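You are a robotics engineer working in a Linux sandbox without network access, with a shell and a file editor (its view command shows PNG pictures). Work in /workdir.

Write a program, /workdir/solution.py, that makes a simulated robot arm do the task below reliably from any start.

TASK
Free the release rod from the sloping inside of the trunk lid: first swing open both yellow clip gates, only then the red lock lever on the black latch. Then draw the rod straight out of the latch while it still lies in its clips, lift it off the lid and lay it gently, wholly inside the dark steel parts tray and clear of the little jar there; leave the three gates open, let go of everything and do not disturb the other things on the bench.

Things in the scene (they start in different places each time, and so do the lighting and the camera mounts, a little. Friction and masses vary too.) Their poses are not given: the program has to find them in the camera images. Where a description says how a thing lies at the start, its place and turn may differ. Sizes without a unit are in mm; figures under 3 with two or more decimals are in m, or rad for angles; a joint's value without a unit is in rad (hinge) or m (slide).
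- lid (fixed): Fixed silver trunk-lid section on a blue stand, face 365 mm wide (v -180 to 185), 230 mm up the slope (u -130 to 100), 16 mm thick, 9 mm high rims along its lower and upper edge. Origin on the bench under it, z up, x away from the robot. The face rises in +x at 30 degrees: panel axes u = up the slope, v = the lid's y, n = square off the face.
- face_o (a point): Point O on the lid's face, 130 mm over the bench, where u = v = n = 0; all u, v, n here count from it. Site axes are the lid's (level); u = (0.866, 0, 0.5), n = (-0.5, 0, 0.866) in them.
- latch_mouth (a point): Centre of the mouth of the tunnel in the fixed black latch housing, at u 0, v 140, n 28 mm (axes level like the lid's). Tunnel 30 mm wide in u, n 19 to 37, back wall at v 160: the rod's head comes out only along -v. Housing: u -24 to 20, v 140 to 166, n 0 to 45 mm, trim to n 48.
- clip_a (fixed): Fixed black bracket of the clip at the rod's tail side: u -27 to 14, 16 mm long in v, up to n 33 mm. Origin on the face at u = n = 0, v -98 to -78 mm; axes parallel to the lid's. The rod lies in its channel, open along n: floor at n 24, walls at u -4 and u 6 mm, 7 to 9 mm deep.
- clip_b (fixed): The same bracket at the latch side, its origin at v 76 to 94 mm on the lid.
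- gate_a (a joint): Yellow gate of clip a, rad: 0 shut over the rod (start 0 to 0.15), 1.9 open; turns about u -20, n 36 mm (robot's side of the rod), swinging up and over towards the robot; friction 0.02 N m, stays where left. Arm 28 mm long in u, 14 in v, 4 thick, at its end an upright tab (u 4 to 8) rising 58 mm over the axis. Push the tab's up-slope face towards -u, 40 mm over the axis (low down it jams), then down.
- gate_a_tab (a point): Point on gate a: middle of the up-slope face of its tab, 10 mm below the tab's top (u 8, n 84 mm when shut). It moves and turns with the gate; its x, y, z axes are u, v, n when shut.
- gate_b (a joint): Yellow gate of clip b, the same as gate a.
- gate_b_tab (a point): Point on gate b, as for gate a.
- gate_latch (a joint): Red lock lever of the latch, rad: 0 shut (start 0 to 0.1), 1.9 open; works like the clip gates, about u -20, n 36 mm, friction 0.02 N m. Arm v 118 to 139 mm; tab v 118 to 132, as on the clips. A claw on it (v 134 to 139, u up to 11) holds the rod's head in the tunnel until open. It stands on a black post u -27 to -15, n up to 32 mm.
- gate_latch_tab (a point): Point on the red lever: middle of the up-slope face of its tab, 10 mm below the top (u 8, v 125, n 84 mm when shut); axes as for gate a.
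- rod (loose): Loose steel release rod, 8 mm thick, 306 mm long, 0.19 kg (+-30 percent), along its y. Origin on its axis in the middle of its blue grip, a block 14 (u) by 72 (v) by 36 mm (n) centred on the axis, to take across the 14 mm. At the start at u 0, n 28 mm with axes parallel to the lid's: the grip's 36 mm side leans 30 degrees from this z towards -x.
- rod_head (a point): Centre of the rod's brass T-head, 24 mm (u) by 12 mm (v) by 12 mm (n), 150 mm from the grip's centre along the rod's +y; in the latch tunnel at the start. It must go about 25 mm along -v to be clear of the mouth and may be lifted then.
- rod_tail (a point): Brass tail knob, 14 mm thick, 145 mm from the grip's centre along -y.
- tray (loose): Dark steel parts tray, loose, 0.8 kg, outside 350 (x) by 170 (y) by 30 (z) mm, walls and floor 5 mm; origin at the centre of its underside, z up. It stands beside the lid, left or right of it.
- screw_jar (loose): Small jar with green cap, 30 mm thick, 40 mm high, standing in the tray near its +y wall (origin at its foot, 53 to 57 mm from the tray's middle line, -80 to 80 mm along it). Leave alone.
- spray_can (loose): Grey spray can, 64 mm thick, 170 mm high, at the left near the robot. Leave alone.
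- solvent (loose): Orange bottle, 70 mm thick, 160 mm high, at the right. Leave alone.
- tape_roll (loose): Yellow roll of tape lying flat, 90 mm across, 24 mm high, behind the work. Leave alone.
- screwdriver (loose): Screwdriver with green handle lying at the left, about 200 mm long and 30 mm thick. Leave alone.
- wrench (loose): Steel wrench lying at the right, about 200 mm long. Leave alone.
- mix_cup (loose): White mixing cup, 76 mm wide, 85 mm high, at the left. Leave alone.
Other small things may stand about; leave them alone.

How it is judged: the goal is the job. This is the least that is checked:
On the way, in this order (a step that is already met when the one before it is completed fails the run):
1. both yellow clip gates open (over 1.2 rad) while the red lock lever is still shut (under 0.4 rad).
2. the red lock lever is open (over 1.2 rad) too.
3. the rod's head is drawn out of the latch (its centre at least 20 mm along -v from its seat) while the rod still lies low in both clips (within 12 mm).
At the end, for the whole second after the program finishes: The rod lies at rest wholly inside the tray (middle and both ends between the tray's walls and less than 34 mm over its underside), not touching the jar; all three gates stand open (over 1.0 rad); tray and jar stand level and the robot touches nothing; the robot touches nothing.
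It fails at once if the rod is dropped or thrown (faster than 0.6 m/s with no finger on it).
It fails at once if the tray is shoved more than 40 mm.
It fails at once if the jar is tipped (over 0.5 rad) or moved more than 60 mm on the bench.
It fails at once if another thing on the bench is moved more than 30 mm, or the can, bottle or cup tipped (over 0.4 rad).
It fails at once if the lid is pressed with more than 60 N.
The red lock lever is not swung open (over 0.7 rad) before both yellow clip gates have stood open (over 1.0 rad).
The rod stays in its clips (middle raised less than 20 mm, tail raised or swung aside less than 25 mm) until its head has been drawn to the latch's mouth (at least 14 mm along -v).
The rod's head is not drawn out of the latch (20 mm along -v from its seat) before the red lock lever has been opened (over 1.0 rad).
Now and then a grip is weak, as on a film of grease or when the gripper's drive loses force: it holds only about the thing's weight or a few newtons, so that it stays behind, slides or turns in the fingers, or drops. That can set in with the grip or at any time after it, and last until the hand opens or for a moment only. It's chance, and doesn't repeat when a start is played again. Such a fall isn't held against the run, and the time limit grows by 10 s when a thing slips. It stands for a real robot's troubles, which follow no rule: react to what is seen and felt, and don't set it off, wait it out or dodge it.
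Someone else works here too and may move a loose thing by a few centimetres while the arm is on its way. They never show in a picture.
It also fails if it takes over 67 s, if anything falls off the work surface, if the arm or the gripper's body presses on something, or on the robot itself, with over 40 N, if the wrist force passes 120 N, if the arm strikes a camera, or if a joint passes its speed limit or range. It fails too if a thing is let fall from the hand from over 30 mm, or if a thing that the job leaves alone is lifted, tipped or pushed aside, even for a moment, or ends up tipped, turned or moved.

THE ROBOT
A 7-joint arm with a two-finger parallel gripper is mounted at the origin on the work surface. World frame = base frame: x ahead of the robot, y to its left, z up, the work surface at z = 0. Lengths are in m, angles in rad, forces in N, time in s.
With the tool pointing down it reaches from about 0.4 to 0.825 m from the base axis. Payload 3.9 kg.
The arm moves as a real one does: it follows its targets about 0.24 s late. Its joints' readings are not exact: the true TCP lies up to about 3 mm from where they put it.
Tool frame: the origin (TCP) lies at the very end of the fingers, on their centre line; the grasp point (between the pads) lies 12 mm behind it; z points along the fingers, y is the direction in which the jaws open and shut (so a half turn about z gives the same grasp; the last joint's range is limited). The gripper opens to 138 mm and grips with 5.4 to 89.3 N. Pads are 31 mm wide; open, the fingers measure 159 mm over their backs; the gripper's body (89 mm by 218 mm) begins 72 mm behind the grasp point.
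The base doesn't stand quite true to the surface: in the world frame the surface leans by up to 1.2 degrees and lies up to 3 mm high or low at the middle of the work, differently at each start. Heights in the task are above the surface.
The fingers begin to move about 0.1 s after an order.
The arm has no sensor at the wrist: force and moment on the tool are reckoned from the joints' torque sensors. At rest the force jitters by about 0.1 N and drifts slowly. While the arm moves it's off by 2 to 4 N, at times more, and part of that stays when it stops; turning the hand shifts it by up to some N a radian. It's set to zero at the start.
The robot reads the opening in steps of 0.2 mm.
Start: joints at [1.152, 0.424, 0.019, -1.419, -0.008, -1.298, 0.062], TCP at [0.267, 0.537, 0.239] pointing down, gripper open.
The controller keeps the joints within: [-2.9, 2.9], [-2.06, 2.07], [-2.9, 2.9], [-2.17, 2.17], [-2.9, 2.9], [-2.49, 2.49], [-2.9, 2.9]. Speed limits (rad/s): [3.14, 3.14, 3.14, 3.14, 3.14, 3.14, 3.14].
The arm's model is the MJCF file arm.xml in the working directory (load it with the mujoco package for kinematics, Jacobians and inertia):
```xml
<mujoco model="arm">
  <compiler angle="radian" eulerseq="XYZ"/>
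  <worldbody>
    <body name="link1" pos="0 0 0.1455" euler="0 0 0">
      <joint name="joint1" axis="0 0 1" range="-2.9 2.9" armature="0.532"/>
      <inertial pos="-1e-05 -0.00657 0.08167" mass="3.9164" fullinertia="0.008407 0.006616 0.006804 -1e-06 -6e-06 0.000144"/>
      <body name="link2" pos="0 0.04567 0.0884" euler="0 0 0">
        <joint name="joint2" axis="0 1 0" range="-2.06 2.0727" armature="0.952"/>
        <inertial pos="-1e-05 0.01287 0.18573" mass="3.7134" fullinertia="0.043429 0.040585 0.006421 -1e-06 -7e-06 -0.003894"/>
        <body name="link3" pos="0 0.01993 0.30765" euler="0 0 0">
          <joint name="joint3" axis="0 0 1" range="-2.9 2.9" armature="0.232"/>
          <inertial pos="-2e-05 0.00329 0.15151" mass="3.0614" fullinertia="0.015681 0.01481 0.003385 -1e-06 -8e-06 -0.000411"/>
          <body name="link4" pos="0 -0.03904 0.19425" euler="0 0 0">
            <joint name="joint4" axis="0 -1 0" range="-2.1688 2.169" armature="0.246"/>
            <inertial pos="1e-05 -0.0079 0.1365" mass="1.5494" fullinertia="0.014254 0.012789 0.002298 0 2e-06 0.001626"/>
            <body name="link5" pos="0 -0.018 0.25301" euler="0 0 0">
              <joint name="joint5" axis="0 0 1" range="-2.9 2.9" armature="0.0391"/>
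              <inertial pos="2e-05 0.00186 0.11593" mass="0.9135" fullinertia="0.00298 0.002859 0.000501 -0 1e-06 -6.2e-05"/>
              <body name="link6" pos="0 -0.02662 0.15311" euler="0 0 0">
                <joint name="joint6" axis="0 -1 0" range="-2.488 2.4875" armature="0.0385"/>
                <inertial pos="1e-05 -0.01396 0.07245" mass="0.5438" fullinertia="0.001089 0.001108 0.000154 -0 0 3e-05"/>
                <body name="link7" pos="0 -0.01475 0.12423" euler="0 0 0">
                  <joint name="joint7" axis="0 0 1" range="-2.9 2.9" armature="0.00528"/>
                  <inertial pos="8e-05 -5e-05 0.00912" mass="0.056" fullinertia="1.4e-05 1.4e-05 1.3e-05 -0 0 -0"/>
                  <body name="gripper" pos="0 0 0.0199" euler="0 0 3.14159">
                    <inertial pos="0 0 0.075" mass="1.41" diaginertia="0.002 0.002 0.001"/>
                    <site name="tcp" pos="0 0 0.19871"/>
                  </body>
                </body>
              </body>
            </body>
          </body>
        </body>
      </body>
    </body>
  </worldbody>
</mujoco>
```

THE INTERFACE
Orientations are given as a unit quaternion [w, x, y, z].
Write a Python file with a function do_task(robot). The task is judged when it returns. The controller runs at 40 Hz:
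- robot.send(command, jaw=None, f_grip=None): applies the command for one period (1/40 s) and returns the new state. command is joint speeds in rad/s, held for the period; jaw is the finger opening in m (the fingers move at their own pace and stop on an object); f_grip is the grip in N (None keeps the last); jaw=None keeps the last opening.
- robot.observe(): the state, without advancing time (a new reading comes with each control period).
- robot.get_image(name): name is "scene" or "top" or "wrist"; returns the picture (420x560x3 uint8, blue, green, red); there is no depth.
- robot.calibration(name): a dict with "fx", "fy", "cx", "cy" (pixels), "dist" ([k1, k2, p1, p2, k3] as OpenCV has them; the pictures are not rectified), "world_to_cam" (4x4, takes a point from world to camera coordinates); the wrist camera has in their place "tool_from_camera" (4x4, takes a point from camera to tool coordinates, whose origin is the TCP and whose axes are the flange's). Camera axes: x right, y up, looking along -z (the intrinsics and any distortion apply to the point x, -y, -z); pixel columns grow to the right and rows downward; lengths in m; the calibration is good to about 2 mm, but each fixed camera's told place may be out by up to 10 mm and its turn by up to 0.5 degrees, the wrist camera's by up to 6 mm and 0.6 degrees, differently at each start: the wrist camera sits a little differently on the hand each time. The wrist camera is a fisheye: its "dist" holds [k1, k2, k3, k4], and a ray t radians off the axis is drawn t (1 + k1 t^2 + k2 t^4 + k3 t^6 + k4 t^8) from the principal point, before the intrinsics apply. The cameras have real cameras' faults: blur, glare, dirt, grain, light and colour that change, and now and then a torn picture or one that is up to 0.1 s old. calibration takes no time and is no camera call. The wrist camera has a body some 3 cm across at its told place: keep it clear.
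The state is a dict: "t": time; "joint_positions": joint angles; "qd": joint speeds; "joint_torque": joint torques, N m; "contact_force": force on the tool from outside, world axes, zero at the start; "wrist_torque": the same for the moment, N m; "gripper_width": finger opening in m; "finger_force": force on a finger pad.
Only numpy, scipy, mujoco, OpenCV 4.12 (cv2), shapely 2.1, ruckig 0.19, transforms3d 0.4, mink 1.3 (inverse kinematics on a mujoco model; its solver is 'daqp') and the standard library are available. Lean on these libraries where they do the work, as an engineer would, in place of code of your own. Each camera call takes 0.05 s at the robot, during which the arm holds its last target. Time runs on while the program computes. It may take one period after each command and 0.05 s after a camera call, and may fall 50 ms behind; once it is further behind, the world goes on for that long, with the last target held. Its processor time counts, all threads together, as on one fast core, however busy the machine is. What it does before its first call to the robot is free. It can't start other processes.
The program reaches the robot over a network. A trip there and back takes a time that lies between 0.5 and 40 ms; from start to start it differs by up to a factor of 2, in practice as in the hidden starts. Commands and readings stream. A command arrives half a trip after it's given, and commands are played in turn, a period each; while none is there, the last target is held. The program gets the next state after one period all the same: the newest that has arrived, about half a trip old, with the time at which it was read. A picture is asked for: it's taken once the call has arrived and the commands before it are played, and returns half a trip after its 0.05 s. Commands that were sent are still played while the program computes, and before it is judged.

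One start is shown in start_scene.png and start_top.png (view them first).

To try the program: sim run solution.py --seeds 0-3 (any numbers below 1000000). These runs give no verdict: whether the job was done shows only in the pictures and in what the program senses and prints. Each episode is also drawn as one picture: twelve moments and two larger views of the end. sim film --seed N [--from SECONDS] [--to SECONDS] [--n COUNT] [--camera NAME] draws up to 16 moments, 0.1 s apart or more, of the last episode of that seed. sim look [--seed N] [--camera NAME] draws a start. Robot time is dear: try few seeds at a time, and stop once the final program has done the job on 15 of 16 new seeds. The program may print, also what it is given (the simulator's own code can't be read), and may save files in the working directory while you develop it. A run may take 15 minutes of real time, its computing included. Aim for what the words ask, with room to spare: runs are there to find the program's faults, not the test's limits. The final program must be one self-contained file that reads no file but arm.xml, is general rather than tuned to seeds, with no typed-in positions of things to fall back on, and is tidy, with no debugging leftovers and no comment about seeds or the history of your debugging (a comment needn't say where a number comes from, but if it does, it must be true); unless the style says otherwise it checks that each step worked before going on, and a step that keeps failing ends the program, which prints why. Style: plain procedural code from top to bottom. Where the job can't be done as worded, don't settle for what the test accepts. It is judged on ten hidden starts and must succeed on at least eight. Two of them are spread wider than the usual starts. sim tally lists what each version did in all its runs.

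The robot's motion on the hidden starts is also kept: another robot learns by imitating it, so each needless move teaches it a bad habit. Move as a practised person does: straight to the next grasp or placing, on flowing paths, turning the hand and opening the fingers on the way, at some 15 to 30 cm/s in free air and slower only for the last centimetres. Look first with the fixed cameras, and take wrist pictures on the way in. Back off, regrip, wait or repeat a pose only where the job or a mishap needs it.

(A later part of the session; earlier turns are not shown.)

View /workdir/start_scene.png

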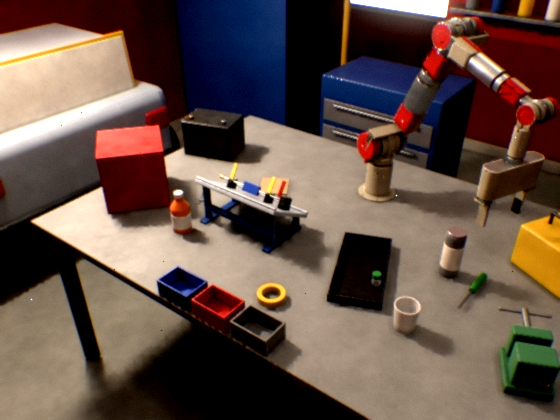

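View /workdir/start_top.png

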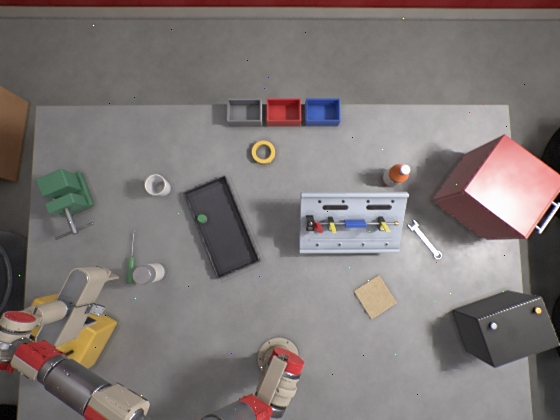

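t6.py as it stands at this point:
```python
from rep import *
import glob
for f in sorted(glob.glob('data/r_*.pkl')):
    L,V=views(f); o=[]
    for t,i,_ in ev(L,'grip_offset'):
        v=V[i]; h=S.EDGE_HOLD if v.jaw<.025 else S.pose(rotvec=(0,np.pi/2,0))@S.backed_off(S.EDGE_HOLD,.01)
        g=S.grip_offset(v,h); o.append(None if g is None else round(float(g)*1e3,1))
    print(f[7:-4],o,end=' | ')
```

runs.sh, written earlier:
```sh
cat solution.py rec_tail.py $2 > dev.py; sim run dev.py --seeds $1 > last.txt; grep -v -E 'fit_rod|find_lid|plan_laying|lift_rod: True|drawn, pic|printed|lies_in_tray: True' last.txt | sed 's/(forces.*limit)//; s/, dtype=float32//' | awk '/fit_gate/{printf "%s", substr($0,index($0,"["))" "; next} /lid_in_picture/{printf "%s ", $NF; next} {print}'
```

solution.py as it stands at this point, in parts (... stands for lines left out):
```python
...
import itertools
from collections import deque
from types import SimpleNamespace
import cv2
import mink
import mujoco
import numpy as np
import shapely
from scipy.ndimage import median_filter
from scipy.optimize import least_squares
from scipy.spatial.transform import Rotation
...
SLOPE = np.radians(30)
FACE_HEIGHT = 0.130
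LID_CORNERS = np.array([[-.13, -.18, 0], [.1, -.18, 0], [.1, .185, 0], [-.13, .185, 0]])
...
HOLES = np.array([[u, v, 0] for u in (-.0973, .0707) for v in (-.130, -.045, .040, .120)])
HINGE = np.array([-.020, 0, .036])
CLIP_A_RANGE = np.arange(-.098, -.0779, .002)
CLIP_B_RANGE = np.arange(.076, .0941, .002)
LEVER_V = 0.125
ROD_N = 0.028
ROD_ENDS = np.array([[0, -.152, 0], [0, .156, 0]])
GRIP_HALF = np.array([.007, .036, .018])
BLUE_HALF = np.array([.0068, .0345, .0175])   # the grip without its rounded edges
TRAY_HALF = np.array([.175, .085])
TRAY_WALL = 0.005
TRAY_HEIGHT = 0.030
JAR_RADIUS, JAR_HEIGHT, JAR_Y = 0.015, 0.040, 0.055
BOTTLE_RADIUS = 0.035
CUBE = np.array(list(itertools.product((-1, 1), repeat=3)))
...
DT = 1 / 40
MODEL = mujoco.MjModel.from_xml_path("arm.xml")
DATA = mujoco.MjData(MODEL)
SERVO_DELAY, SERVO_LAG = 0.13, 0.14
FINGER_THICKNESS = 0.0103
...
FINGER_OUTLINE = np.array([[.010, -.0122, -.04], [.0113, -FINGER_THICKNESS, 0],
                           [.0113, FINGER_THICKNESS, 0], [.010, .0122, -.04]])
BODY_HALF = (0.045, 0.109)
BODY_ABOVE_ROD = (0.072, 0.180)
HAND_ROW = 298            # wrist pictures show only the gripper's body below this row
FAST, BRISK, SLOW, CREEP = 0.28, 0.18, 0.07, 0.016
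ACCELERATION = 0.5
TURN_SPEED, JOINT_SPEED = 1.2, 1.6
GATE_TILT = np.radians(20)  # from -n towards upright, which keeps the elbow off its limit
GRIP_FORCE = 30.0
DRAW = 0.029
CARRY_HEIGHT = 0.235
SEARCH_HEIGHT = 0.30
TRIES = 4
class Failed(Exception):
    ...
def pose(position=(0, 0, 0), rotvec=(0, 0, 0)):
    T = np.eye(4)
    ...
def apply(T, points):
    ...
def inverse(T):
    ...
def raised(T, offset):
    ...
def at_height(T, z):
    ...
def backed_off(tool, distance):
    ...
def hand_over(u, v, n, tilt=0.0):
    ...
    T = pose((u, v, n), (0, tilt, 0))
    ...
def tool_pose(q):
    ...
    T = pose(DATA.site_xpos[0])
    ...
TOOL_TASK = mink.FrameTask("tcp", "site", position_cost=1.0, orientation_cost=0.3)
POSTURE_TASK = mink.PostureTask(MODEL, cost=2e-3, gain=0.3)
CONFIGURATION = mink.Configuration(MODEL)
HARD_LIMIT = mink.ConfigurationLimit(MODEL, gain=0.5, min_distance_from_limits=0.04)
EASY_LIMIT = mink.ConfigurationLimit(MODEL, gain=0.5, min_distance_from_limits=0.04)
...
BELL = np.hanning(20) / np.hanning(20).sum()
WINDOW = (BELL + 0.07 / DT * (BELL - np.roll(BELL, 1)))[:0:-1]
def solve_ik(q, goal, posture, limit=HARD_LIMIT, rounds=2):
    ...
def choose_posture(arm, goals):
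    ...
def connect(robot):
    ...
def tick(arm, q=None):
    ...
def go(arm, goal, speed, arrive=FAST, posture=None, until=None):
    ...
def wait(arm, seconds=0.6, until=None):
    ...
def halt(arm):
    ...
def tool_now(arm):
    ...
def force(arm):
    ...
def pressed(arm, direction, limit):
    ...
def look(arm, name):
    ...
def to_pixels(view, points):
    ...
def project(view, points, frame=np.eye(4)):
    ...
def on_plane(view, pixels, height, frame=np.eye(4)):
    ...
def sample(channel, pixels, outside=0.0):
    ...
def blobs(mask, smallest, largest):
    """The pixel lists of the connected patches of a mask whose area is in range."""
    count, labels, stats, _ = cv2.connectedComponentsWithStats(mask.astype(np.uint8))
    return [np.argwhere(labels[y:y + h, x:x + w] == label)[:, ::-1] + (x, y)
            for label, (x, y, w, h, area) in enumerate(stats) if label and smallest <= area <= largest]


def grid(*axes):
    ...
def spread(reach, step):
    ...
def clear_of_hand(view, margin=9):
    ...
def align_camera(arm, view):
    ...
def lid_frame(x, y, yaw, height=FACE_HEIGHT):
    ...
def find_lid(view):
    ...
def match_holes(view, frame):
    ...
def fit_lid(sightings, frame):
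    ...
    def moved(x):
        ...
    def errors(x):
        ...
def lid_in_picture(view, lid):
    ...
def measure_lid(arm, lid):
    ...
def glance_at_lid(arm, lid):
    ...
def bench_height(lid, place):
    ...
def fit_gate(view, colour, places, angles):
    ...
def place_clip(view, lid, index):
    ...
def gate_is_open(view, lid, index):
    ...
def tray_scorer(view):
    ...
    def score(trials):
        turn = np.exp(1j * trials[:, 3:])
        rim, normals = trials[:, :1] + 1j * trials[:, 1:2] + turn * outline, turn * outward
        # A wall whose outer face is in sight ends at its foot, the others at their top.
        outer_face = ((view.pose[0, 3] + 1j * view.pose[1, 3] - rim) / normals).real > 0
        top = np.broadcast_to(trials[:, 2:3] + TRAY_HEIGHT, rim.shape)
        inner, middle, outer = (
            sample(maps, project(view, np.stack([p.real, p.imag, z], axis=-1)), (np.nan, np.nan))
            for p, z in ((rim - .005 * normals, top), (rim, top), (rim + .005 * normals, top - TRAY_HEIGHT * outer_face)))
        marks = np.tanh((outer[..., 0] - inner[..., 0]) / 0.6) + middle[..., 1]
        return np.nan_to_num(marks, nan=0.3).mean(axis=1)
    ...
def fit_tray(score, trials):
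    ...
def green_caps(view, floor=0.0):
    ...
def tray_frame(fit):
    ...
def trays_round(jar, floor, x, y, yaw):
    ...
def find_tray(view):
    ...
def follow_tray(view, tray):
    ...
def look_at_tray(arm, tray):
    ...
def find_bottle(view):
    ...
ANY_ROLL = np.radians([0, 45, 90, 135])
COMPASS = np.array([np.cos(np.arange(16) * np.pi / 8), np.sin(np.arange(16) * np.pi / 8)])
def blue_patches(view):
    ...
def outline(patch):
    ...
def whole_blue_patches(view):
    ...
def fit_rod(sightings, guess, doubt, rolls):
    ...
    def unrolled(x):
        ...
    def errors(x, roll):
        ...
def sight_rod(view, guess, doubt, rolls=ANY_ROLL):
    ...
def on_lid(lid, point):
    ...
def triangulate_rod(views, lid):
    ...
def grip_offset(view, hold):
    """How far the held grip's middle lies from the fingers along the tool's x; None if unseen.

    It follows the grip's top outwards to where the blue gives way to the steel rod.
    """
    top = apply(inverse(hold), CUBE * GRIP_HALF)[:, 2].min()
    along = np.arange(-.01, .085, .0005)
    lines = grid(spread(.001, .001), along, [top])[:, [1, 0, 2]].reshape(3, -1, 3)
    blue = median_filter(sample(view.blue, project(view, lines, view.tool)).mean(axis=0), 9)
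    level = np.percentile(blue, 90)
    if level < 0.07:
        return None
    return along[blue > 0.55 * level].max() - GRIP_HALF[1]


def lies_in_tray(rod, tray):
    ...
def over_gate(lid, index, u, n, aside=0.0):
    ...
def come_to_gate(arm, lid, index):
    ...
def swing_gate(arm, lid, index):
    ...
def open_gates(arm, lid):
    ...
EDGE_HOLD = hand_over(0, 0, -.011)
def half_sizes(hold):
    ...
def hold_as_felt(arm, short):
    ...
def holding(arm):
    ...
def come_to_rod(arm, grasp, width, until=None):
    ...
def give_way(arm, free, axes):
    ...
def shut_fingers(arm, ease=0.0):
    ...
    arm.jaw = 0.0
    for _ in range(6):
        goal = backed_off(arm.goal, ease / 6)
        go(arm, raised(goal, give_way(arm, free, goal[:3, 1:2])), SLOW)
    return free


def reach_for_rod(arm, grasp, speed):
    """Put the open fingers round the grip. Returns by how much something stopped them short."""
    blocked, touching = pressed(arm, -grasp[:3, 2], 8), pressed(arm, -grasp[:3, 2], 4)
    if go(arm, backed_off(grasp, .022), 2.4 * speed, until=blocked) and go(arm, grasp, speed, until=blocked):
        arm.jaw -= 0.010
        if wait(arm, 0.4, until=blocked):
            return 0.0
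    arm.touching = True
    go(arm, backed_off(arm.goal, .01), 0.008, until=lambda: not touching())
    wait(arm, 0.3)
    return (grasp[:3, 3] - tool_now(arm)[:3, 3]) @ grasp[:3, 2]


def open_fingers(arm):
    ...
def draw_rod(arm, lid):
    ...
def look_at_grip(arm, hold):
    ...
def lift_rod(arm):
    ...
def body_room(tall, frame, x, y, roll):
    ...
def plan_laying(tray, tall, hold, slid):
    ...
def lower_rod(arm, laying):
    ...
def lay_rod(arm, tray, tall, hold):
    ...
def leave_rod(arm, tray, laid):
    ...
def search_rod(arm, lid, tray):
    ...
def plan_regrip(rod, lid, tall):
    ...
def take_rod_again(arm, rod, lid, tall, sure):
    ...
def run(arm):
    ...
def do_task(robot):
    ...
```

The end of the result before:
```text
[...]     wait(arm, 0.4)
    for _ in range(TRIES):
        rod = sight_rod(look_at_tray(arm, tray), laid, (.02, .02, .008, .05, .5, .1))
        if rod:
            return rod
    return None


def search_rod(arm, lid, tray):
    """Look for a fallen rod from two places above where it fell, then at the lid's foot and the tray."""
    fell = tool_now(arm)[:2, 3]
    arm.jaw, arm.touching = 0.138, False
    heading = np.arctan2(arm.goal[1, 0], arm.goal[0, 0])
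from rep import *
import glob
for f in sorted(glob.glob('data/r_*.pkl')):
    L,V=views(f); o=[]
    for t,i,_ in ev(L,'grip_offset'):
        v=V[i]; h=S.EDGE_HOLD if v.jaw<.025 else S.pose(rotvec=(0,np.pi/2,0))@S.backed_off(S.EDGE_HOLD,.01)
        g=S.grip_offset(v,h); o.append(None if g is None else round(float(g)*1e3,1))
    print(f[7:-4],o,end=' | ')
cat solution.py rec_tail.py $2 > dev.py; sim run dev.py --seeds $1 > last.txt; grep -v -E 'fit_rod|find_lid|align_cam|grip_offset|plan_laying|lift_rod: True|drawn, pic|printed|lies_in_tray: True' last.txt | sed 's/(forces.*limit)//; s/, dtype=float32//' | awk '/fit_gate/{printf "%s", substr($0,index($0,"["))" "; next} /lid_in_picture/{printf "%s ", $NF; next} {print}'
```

```bash
cd /workdir && sed -n 1000,1122p solution.py; python - <<'E'
s=open('solution.py').read()
old="    return along[blue > 0.55 * level].max() - GRIP_HALF[1]\n"
new="""    last = np.flatnonzero(blue > min(max(0.25 * level, 0.1), 0.6 * level))[-1]
    outer = blue[max(last - 14, 0):last + 1]
    return along[last - np.argmax(outer[::-1] > 0.6 * outer.max())] - GRIP_HALF[1]
"""
assert old in s
open('solution.py','w').write(s.replace(old,new))
E
python t6.py; echo; cat t5.py
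```

```text
    heading = np.arctan2(arm.goal[1, 0], arm.goal[0, 0])
    go(arm, at_height(arm.goal, max(arm.goal[2, 3], CARRY_HEIGHT)), BRISK)
    for place in (fell, apply(lid.frame, (-.26, 0, 0))[:2], (lid.frame[:2, 3] + tray.fit[:2]) / 2, tray.fit[:2]):
        views = []
        for side in (.08, -.08):
            vantage = pose((*place, SEARCH_HEIGHT), (0, 0, heading)) @ pose((-.06, side, 0), (np.pi, 0, 0))
            reach = np.linalg.norm(vantage[:2, 3])
            vantage[:2, 3] *= np.clip(reach, .33, .75) / reach
            go(arm, vantage, FAST, arrive=0.03, posture=choose_posture(arm, [vantage]) if not views else None)
            wait(arm, 0.5)
            views.append(look(arm, "wrist"))
        rod = triangulate_rod(views, lid)
        if rod:
            if np.linalg.norm(rod.pose[:2, 3] - tray.fit[:2]) < 0.12:
                follow_tray(views[1], tray)
            return rod
    raise Failed("the rod has fallen and cannot be found")


def plan_regrip(rod, lid, tall):
    """The turn of the hand over a loose rod: wrist well in range, body leaning clear of tall things."""
    heading = np.arctan2(rod[1, 3], rod[0, 3]) + 0.8
    turn = pose(rotvec=(0, 0, 0 if rod[:2, 1] @ [np.cos(heading), np.sin(heading)] > 0 else np.pi))
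    if on_lid(lid, rod[:3, 3]):
        return turn
    rolls = spread(.5, .05)
    room = body_room(tall, rod @ turn @ pose(rotvec=(0, 0, np.pi / 2)), 0, 0, rolls)
    best = np.argmax(np.minimum(room, 0.015) - 0.01 * np.abs(rolls))
    if room[best] <= 0:
        raise Failed("the rod has fallen where the hand has no room to take it")
    # Close to the base the hand leans outwards, or the elbow would have to fold too far.
    reach = np.linalg.norm(rod[:2, 3])
    lean = np.clip(3 * (0.41 - reach), 0, 0.3) * np.cross((0, 0, 1), rod[:3, 3]) / reach
    return pose(rotvec=rod[:3, :3].T @ lean) @ turn @ pose(rotvec=(0, rolls[best], 0))


def take_rod_again(arm, rod, lid, tall, sure):
    """Grip a rod that lies about as rod says. Returns by how much the grip is shallow, or None.

    Unless sure of the place, it gives up if the wrist camera does not see the rod there.
    """
    turn = plan_regrip(rod.pose, lid, tall)
    grasp = rod.pose @ turn @ EDGE_HOLD
    arm.jaw = rod.width + 0.026
    if np.linalg.norm(arm.goal[:3, 3] - backed_off(grasp, .105)[:3, 3]) > 0.06:
        above = at_height(backed_off(grasp, .105), CARRY_HEIGHT + .02)
        go(arm, above, FAST, arrive=BRISK, posture=choose_posture(arm, [above, grasp]))
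    if not come_to_rod(arm, grasp, rod.width, until=pressed(arm, (0, 0, 1), 12)):
        raise Failed("something is in the way of the hand over the rod")
    wait(arm, 0.3)
    seen = sight_rod(look(arm, "wrist"), rod.pose, (.02, .03, .006, .03, .5, .1))
    if not (seen or sure):
        return None
    rod = seen or rod

    # Where a clip or a wall stops a finger, another part of the grip may be free.
    for along in (0, .026, -.026):
        grasp = rod.pose @ pose((0, along, 0)) @ turn @ EDGE_HOLD
        arm.jaw = rod.width + 0.024
        go(arm, backed_off(grasp, .055), 0.1)
        short = reach_for_rod(arm, grasp, 0.022)
        if short < 0.02:
            shut_fingers(arm)
            if holding(arm):
                return short
        arm.touching = False
        go(arm, backed_off(grasp, .055), 0.1)
        if short < 0.02:
            break
    return None


# ---------------------------------------------------------------- the job

def run(arm):
    # Look from above.
    for _ in range(TRIES):
        view = look(arm, "top")
        lid, tray = find_lid(view), find_tray(view)
        if lid and tray:
            break
    else:
        raise Failed("the top camera does not show the lid and the tray")
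    bottle = find_bottle(view)

    view = open_gates(arm, lid)
    tall = shapely.Polygon(apply(lid.frame, LID_CORNERS)[:, :2]).union(bottle)
    tray.fit[2] = bench_height(lid, tray.fit[:2])

    # Draw the rod out of the latch.
    in_clips = lid.frame @ pose((0, 0, ROD_N))
    rod = sight_rod(view, in_clips, (.004, .0003, .0003, .001, .005, .001), rolls=[0])
    short = reach_for_rod(arm, (rod.pose if rod else in_clips) @ EDGE_HOLD, 0.05)
    if short > 0.012:
        raise Failed("something is in the way of the fingers at the rod")
    draw_rod(arm, lid)

    # Lay it in the tray, taking it again if it slips away or does not lie well.
    for _ in range(TRIES + 1):
        rod, sure = None, True
        if short is not None:
            seat = SimpleNamespace(pose=tool_now(arm) @ inverse(EDGE_HOLD), width=arm.state["gripper_width"])
            laid = lay_rod(arm, tray, tall, hold_as_felt(arm, short)) if lift_rod(arm) else None
            if laid is not None:
                rod = leave_rod(arm, tray, laid)
            elif np.linalg.norm((tool_now(arm) - seat.pose)[:3, 3]) < 0.08:
                rod, sure = seat, False
        rod = rod or search_rod(arm, lid, tray)
        if sure and lies_in_tray(rod.pose, tray):
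            return
        print("The rod is not in the tray yet; taking it again.")
        short = take_rod_again(arm, rod, lid, tall, sure)
    raise Failed("the rod keeps getting away")


def do_task(robot):
    arm = connect(robot)
    try:
        run(arm)
        print("The gates were seen open and the rod lies in the tray.")
    except Failed as reason:
        wait(arm)
        print(f"Stopped: {reason}.")
03502 [2.0, 2.0, 2.0] | 14536 [5.0, 4.5, 5.0] | 17413 [2.0, 2.0, 4.0] | 17413m [2.5, 2.5, 3.0] | 29835 [3.0, 3.5] | 30677 [4.0, 4.0, 6.0] | 42481 [-3.0, -3.0, 0.0] | 54348 [-0.5, -0.5, -0.5] | 54348m [3.5, 3.5, 1.5, -1.5] | 54578 [-1.0, -1.0, -0.5] | 55963 [0.5, 0.0, 0.5] | 55963m [6.5, 6.0] | 56724 [0.5, 0.0, 0.5] | 56724m [0.5, 0.5, 0.5, 2.5] | 57111 [4.5, 4.5, 6.0] | 60469 [-2.5, -1.5, 3.0] | 62130 [2.0, 1.5, 3.5] | 62130m [2.0, 1.0, 2.5] | 67132 [-0.5, -0.5, 0.0] | 67132m [0.5, 2.0, 2.5, 2.5] | 67693 [1.5, 1.5, 1.5] | 68102 [0.5, 1.0, 1.0] | 68102m [1.0, 1.0, 1.5] | 73965 [3.0, 3.0, 3.5] | 78306 [1.0, 1.5, 1.5] | 91061 [0.0, 0.0, 1.0] | 91061m [0.5, 0.5, 5.5] | 92477 [2.0, 2.0, 2.5] | 98797 [3.0, 3.0, 3.5] | 
from rep import *
import glob,collections
rng=np.random.default_rng(0)
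def deg(im,k):
    f=im.astype(np.float32)
    if k=='haze': f=f*.5+70
    if k=='noise': f=f*.7+rng.normal(0,9,f.shape)
    if k=='blur': f=cv2.GaussianBlur(f,(0,0),2)
    if k=='dark': f=f*.35+rng.normal(0,2,f.shape)
    if k=='bright': f=np.minimum(f*1.5,175)
    return f.clip(0,255).astype('uint8')
bad=collections.defaultdict(list); n=0
for f in sorted(glob.glob('data/r_?????.pkl')):
    L=pickle.load(open(f,'rb')); ft=ev(L,'follow_tray')
    if not ft or len(L['pics'])!=9: continue
    n+=1; ref=None
    for k in ('none','haze','noise','blur','dark','bright'):
        A=NS(calibration=L['cal'],mount=np.array(L['cal']['wrist']['tool_from_camera']))
        def V(i):
            nm,im,st,m=L['pics'][i]; A.robot=NS(get_image=lambda n:deg(im,k if i else 'none'),observe=lambda:st); return S.look(A,nm)
        v=V(0); lid=S.find_lid(v); tray=S.find_tray(v) if ref is None else NS(**ref['tray']); r={'tray':dict(fit=tray.fit.copy(),jar=tray.jar.copy())}
        def B(x): bad[k,x].append(f[7:12])
        v=V(1)
        if not S.align_camera(A,v): B('align')
        r['m']=A.mount[:2,3]
        if not S.lid_in_picture(v,lid): B('holes1'); continue
        lid.frame=v.lid; r['lid']=v.lid[:3,3]; S.place_clip(v,lid,0)
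        for i in (2,3,4):
            v=V(i); s=S.lid_in_picture(v,lid)
            if i==4 and not s: B('holes4')
            if i==2: S.place_clip(v,lid,1)
            if not S.gate_is_open(v,lid,i-2): B(f'gate{i-2}')
        r['g']=np.array(lid.gates)
        g=[S.grip_offset(V(i),S.EDGE_HOLD) for i in (5,6,7)]
        if None in g[:2]: B('grip none')
        elif abs(g[0]-g[1])>.003: B('grip diff')
        if g[2] is not None and abs(g[2])>.007: B('grip tray')
        tray.fit=tray.fit.copy(); tray.fit[2]=S.bench_height(lid,tray.fit[:2])
        if not S.follow_tray(V(7),tray): B('tray')
        r['t']=tray.fit[:2]
        if ref is None: ref=r
        for key,tol in (('m',.002),('lid',.004),('g',.005),('t',.006)):
            if np.abs(r[key]-ref[key]).max()>tol: B('off '+key)
print(n)
for k,v in sorted(bad.items()): print(k,len(v),v)
```

```bash
cd /workdir && python t5.py; python -m pyflakes solution.py 2>&1 | head; awk 'length>120{print FILENAME": "FNR": "length}' solution.py; cat mis.py; sim tally | tail -20
```

```text
19
('bright', 'align') 1 ['98797']
('bright', 'gate0') 2 ['54348', '98797']
('bright', 'gate1') 2 ['92477', '98797']
('bright', 'gate2') 1 ['98797']
('bright', 'grip diff') 1 ['57111']
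('bright', 'grip tray') 1 ['17413']
('bright', 'off m') 1 ['98797']
solution.py: 542: 122

import inspect
_M = dict(t0=None)
def _stack():
    f = inspect.currentframe(); out = []
    while f: out.append(f.f_code.co_name); f = f.f_back
    return out
def MISHAP(a, jaw, f):
    if 'plan' not in _M:
        _M['plan'] = PLANS[int(abs(a.calibration['top']['world_to_cam'][:3].sum()) * 1e6) % 100000]; print('MISHAP', _M['plan'])
    for k, (where, delay, dur) in enumerate(_M['plan']):
        if k not in _M and where in _stack(): _M[k] = a.state['t']
        if k in _M and delay <= a.state['t'] - _M[k] < delay + dur: return max(jaw, 0.019 if dur > .1 else .0155), f
    return jaw, f
TAG = 'm'
PLANS = {54348: [('lay_rod', 1.0, 0.2)], 55963: [('lay_rod', 0.7, 0.2)], 67132: [('draw_rod', 0.75, 0.8), ('lay_rod', 1.6, 0.2)], 68102: [('lower_rod', 0.4, 0.04)]}
version 1, probe.py: 1 runs, on seeds 0; peak wrist force 1 N, highest fall 0 mm, largest shift of a thing to be left alone 0 mm
version 2, probe.py: 4 runs, on seeds 0-3; peak wrist force 6 N, highest fall 0 mm, largest shift of a thing to be left alone 0 mm
version 3, dev.py: 2 runs, on seeds 0,3; peak wrist force 23 N, highest fall 0 mm, largest shift of a thing to be left alone 0 mm
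version 4, dev.py: 4 runs, on seeds 0-1,11,45; peak wrist force 54 N, highest fall 0 mm, largest shift of a thing to be left alone 1 mm
version 5, dev.py: 4 runs, on seeds 0-1,11,45; peak wrist force 22 N, highest fall 0 mm, largest shift of a thing to be left alone 0 mm
version 6, dev.py: 8 runs, on seeds 100-107; peak wrist force 18 N, highest fall 0 mm, largest shift of a thing to be left alone 0 mm
version 7, dev.py: 4 runs, on seeds 100-103; peak wrist force 41 N, highest fall 162 mm, largest shift of a thing to be left alone 12 mm
version 8, dev.py: 4 runs, on seeds 100-103; peak wrist force 39 N, highest fall 178 mm, largest shift of a thing to be left alone 9 mm
version 9, dev.py: 8 runs, on seeds 200-207; peak wrist force 19 N, highest fall 0 mm, largest shift of a thing to be left alone 0 mm
version 10, dev.py: 4 runs, on seeds 200-203; peak wrist force 23 N, highest fall 154 mm, largest shift of a thing to be left alone 5 mm
version 11, dev.py: 2 runs, on seeds 200-201; peak wrist force 49 N, highest fall 61 mm, largest shift of a thing to be left alone 0 mm
The program as it stands hasn't run.
```

```bash
cd /workdir && python - <<'E'
s=open('solution.py').read()
old="""            for p, z in ((rim - .005 * normals, top), (rim, top), (rim + .005 * normals, top - TRAY_HEIGHT * outer_face)))
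"""
new="""            for p, z in ((rim - .005 * normals, top), (rim, top),
                         (rim + .005 * normals, top - TRAY_HEIGHT * outer_face)))
"""
assert old in s
s=s.replace(old,new)
old="""    last = np.flatnonzero(blue > min("""
new="""    # Glare can pale the grip's end, so its edge is judged against the blue just within it.
    last = np.flatnonzero(blue > min("""
s=s.replace(old,new)
open('solution.py','w').write(s)
import ast,re,collections
t=ast.parse(s)
names=[n.name for n in t.body if isinstance(n,(ast.FunctionDef,ast.ClassDef))]
for n in t.body:
    if isinstance(n,ast.Assign):
        names+= [x.id for tg in n.targets for x in ast.walk(tg) if isinstance(x,ast.Name)]
    if isinstance(n,(ast.Import,ast.ImportFrom)): names+=[(a.asname or a.name) for a in n.names]
for n in set(names):
    if len(re.findall(r'\b'+n+r'\b',s))<2: print('unused',n)
for f in t.body:
    if isinstance(f,ast.FunctionDef):
        st={x.id for x in ast.walk(f) if isinstance(x,ast.Name) and isinstance(x.ctx,ast.Store)}|{a.arg for a in f.args.args}
        ld={x.id for x in ast.walk(f) if isinstance(x,ast.Name) and isinstance(x.ctx,ast.Load)}
        if st-ld-{'_'}: print(f.name,st-ld)
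E
bash runs.sh 200-201 mis.py
```

```text
unused do_task
blobs {'count', '_'}
seed 200: ran (37.24 s, 0.21 s of it while the program computed)
  peaks : {'wrist_N': 25.86, 'joint_speed': 0.52}
     0.07- 0.07 find_tray: (([ 0.6063, 0.1083, 0.  , -0.132 ]), ([0.0012, 0.058 , 0.037 ]))
    MISHAP [('lay_rod', 1.0, 0.2)]
6) [-0.09 0.15] 6) [-0.09 1.8 ]      7.01- 7.01 fit_gate: None None) [0.09 1.9 ] 5) [0.125 1.9 ]     14.17-15.44 reach_for_rod: (0.0, ([-0.9, -2. , -2.1, 0.1, -0. , 0.2]))
    15.44-15.99 shut_fingers: (([-2.7639, 0.4018, -0.4635]), 0.01392)
    15.44-17.05 draw_rod: (([ 0.5, -30.8, 19.3, 90.2,  0.1, 179.9]), ([-2.572 , 2.3268, -5.3585]))
    17.77-19.20 lay_rod: (False, ([  8.7, -168.5, 235.5,  48. ,  -2. , 157.9]), ([-0.1278, -1.192 , -1.5616]))
    19.20-21.96 search_rod: (([ 611.3, -142.7, 143.4,  -7.6, -30.3,  7. ]), (0.03636183210231533), (0.9706019073799494))
    21.96-21.96 lies_in_tray: False
    The rod is not in the tray yet; taking it again.
    24.59-27.57 reach_for_rod: ((0.010644263725732598), ([ -0.4,  3.7, -10.6, -0.5, -0.1, -0.3]))
    27.57-28.12 shut_fingers: (([-1.2238, 0.2626, -0.0587]), 0.03576)
    21.96-28.12 take_rod_again: 0.010644263725732598
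    31.45-31.45 follow_tray: (True, ([ 0.6097, 0.1184, 0.0047, -0.107 ]), ([0.99]), ([0.0014, 0.0568, 0.037 ]))
    28.82-34.05 lay_rod: (True, ([ -4.3, -15.4, 13.3,  0.1,  0.1, 165.6]), ([-0.9651, 0.1298, 3.9788]))
    35.85-35.85 follow_tray: (True, ([ 0.6109, 0.1196, 0.0047, -0.113 ]), ([1.0642]), ([-0.0001, 0.0553, 0.037 ]))
    34.05-35.85 leave_rod: (([ -2.9, -16.5, 14.1, -88.5,  0. , -1.2]), (0.038))
    The gates were seen open and the rod lies in the tray.
    data/r_54348m.pkl
seed 201: ran (43.28 s, 0.31 s of it while the program computed)
  peaks : {'wrist_N': 80.62, 'joint_speed': 0.57}
     0.07- 0.07 find_tray: (([0.5931, 0.3078, 0.  , 0.101 ]), ([-0.0409, 0.0587, 0.037 ]))
    MISHAP [('lay_rod', 0.7, 0.2)]
6) [-0.086 0.  ] 6) [-0.09 1.9 ] [0.076 0.  ] 4) [0.076 1.8 ] 5) [0.125 1.9 ]     14.22-15.52 reach_for_rod: (0.0, ([-1. , 0.8, -2.8, 0.1, -0.1, -0.1]))
    15.52-16.07 shut_fingers: (([2.2404, 0.0544, 2.4865]), 0.01392)
    15.52-17.77 draw_rod: (([  0.4, -31.6,  18.1,  90.1,  -0.4, -179.9]), ([6.0758, 5.4411, 9.144 ]))
    18.55-19.70 lay_rod: (False, ([ -97.3, -421.7, 239.1,  62.8,  -1.5, 158.9]), ([ 0.9846, -0.6505, 0.0692]))
    19.70-22.68 search_rod: (([ 556. , -149.4, 145.9,  3.4, -29.3,  -0.7]), (0.03664195291669032), (0.6747856945322281))
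    22.68-22.68 lies_in_tray: False
    The rod is not in the tray yet; taking it again.
    24.84-27.22 reach_for_rod: ((0.03441131152231952), ([ 0.2, -0.1, -34.4,  1. ,  0.1, -0.2]))
    27.77-29.84 reach_for_rod: ((0.035174000837726684), ([ 0.9, -0.3, -35.2, -0.5,  0. ,  0.1]))
    30.62-33.62 reach_for_rod: ((0.005508438282940002), ([ 1.9, -0.7, -5.5, -0.5, 0.1, 0. ]))
    33.62-34.17 shut_fingers: (([-0.1017, 0.2619, 1.08 ]), 0.03576)
    22.68-34.17 take_rod_again: 0.005508438282940002
    37.69-37.69 follow_tray: (True, ([ 0.5919, 0.304 , -0.0036, 0.089 ]), ([1.1695]), ([-0.0475, 0.0555, 0.037 ]))
    34.92-40.04 lay_rod: (True, ([ -24.8, -20.3,  11.5,  -0.2,  -0.3, -180. ]), ([0.6633, 0.8276, 5.1114]))
    41.87-41.87 follow_tray: (True, ([ 0.5869, 0.304 , -0.0036, 0.101 ]), ([1.0046]), ([-0.0405, 0.0562, 0.037 ]))
    40.04-41.87 leave_rod: (([ 5.7, -21.7, 23.4, -92.3, -0. , -0.3]), (0.037))
    The gates were seen open and the rod lies in the tray.
    data/r_55963m.pkl
2 run
```

```bash
cd /workdir && python - <<'E'
s=open('solution.py').read()
def rep(a,b):
    global s
    assert s.count(a)==1,a
    s=s.replace(a,b)
rep('''def reach_for_rod(arm, grasp, speed):''','''def reach_for_rod(arm, grasp, fast, slow):''')
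rep('''2.4 * speed, until=blocked) and go(arm, grasp, speed, until=blocked)''','''fast, until=blocked) and go(arm, grasp, slow, until=blocked)''')
rep('''@ EDGE_HOLD, 0.05)''','''@ EDGE_HOLD, 0.12, 0.05)''')
rep('''reach_for_rod(arm, grasp, 0.022)''','''reach_for_rod(arm, grasp, 0.025, 0.022)''')
rep('''def take_rod_again(arm''','''def places_to_grip(rod, lid):
    """Three places along a loose rod's grip, those with room beside the clips and the latch first."""
    fixtures = shapely.union_all([shapely.box(-.082, .118, .020, .166),
                                  *(shapely.box(-.082, v - .008, .014, v + .008) for v in lid.gates[:2])])

    def crowding(along):
        fingers = CUBE * (rod.width / 2 + .012 + FINGER_THICKNESS, .013, 0) + (0, along, 0)
        footprint = shapely.MultiPoint(apply(inverse(lid.frame) @ rod.pose, fingers)[:, :2]).convex_hull
        return footprint.buffer(.004).intersection(fixtures).area
    return sorted((0, .026, -.026), key=crowding)


def take_rod_again(arm''')
rep('''for along in (0, .026, -.026):''','''for along in places_to_grip(rod, lid):''')
rep('''    count, labels, stats, _ = cv2''','''    _, labels, stats, _ = cv2''')
open('solution.py','w').write(s)
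E
bash runs.sh 201 mis.py
```

```text
seed 201: ran (38.27 s, 0.33 s of it while the program computed)
  peaks : {'wrist_N': 26.88, 'joint_speed': 0.57}
     0.07- 0.07 find_tray: (([0.5931, 0.3078, 0.  , 0.101 ]), ([-0.0409, 0.0587, 0.037 ]))
    MISHAP [('lay_rod', 0.7, 0.2)]
6) [-0.086 0.  ] 6) [-0.09 1.9 ] [0.076 0.  ] 4) [0.076 1.8 ] 5) [0.125 1.9 ]     14.22-15.52 reach_for_rod: TypeError('<lambda>() takes 4 positional arguments but 5 were given')
    15.52-16.07 shut_fingers: (([2.2404, 0.0544, 2.4865]), 0.01392)
    15.52-17.77 draw_rod: (([  0.4, -31.6,  18.1,  90.1,  -0.4, -179.9]), ([6.0758, 5.4411, 9.144 ]))
    18.55-19.70 lay_rod: (False, ([ -97.3, -421.7, 239.1,  62.8,  -1.5, 158.9]), ([ 0.9846, -0.6505, 0.0692]))
    19.70-22.68 search_rod: (([ 556. , -149.4, 145.9,  3.4, -29.3,  -0.7]), (0.03664195291669032), (0.6747856945322281))
    22.68-22.68 lies_in_tray: False
    The rod is not in the tray yet; taking it again.
    24.94-28.62 reach_for_rod: TypeError('<lambda>() takes 4 positional arguments but 5 were given')
    28.62-29.17 shut_fingers: (([-0.3556, -0.1017, -0.4632]), 0.03576)
    22.68-29.17 take_rod_again: 0.00532851598779503
    32.69-32.69 follow_tray: (True, ([ 0.5925, 0.3063, -0.0036, 0.085 ]), ([1.1522]), ([-0.0444, 0.0551, 0.037 ]))
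    29.92-35.02 lay_rod: (True, ([-26.9, -21.3, 11.3, -0. , -0.1, 179.9]), ([-0.6973, 1.2671, 6.5431]))
    36.84-36.84 follow_tray: (True, ([ 0.5878, 0.3052, -0.0036, 0.085 ]), ([0.9508]), ([-0.0428, 0.0553, 0.037 ]))
    35.02-36.84 leave_rod: (([ 3.9, -20.9, 24.9, -90.6,  0. ,  0.1]), (0.037))
    The gates were seen open and the rod lies in the tray.
    data/r_55963m.pkl
1 run
```

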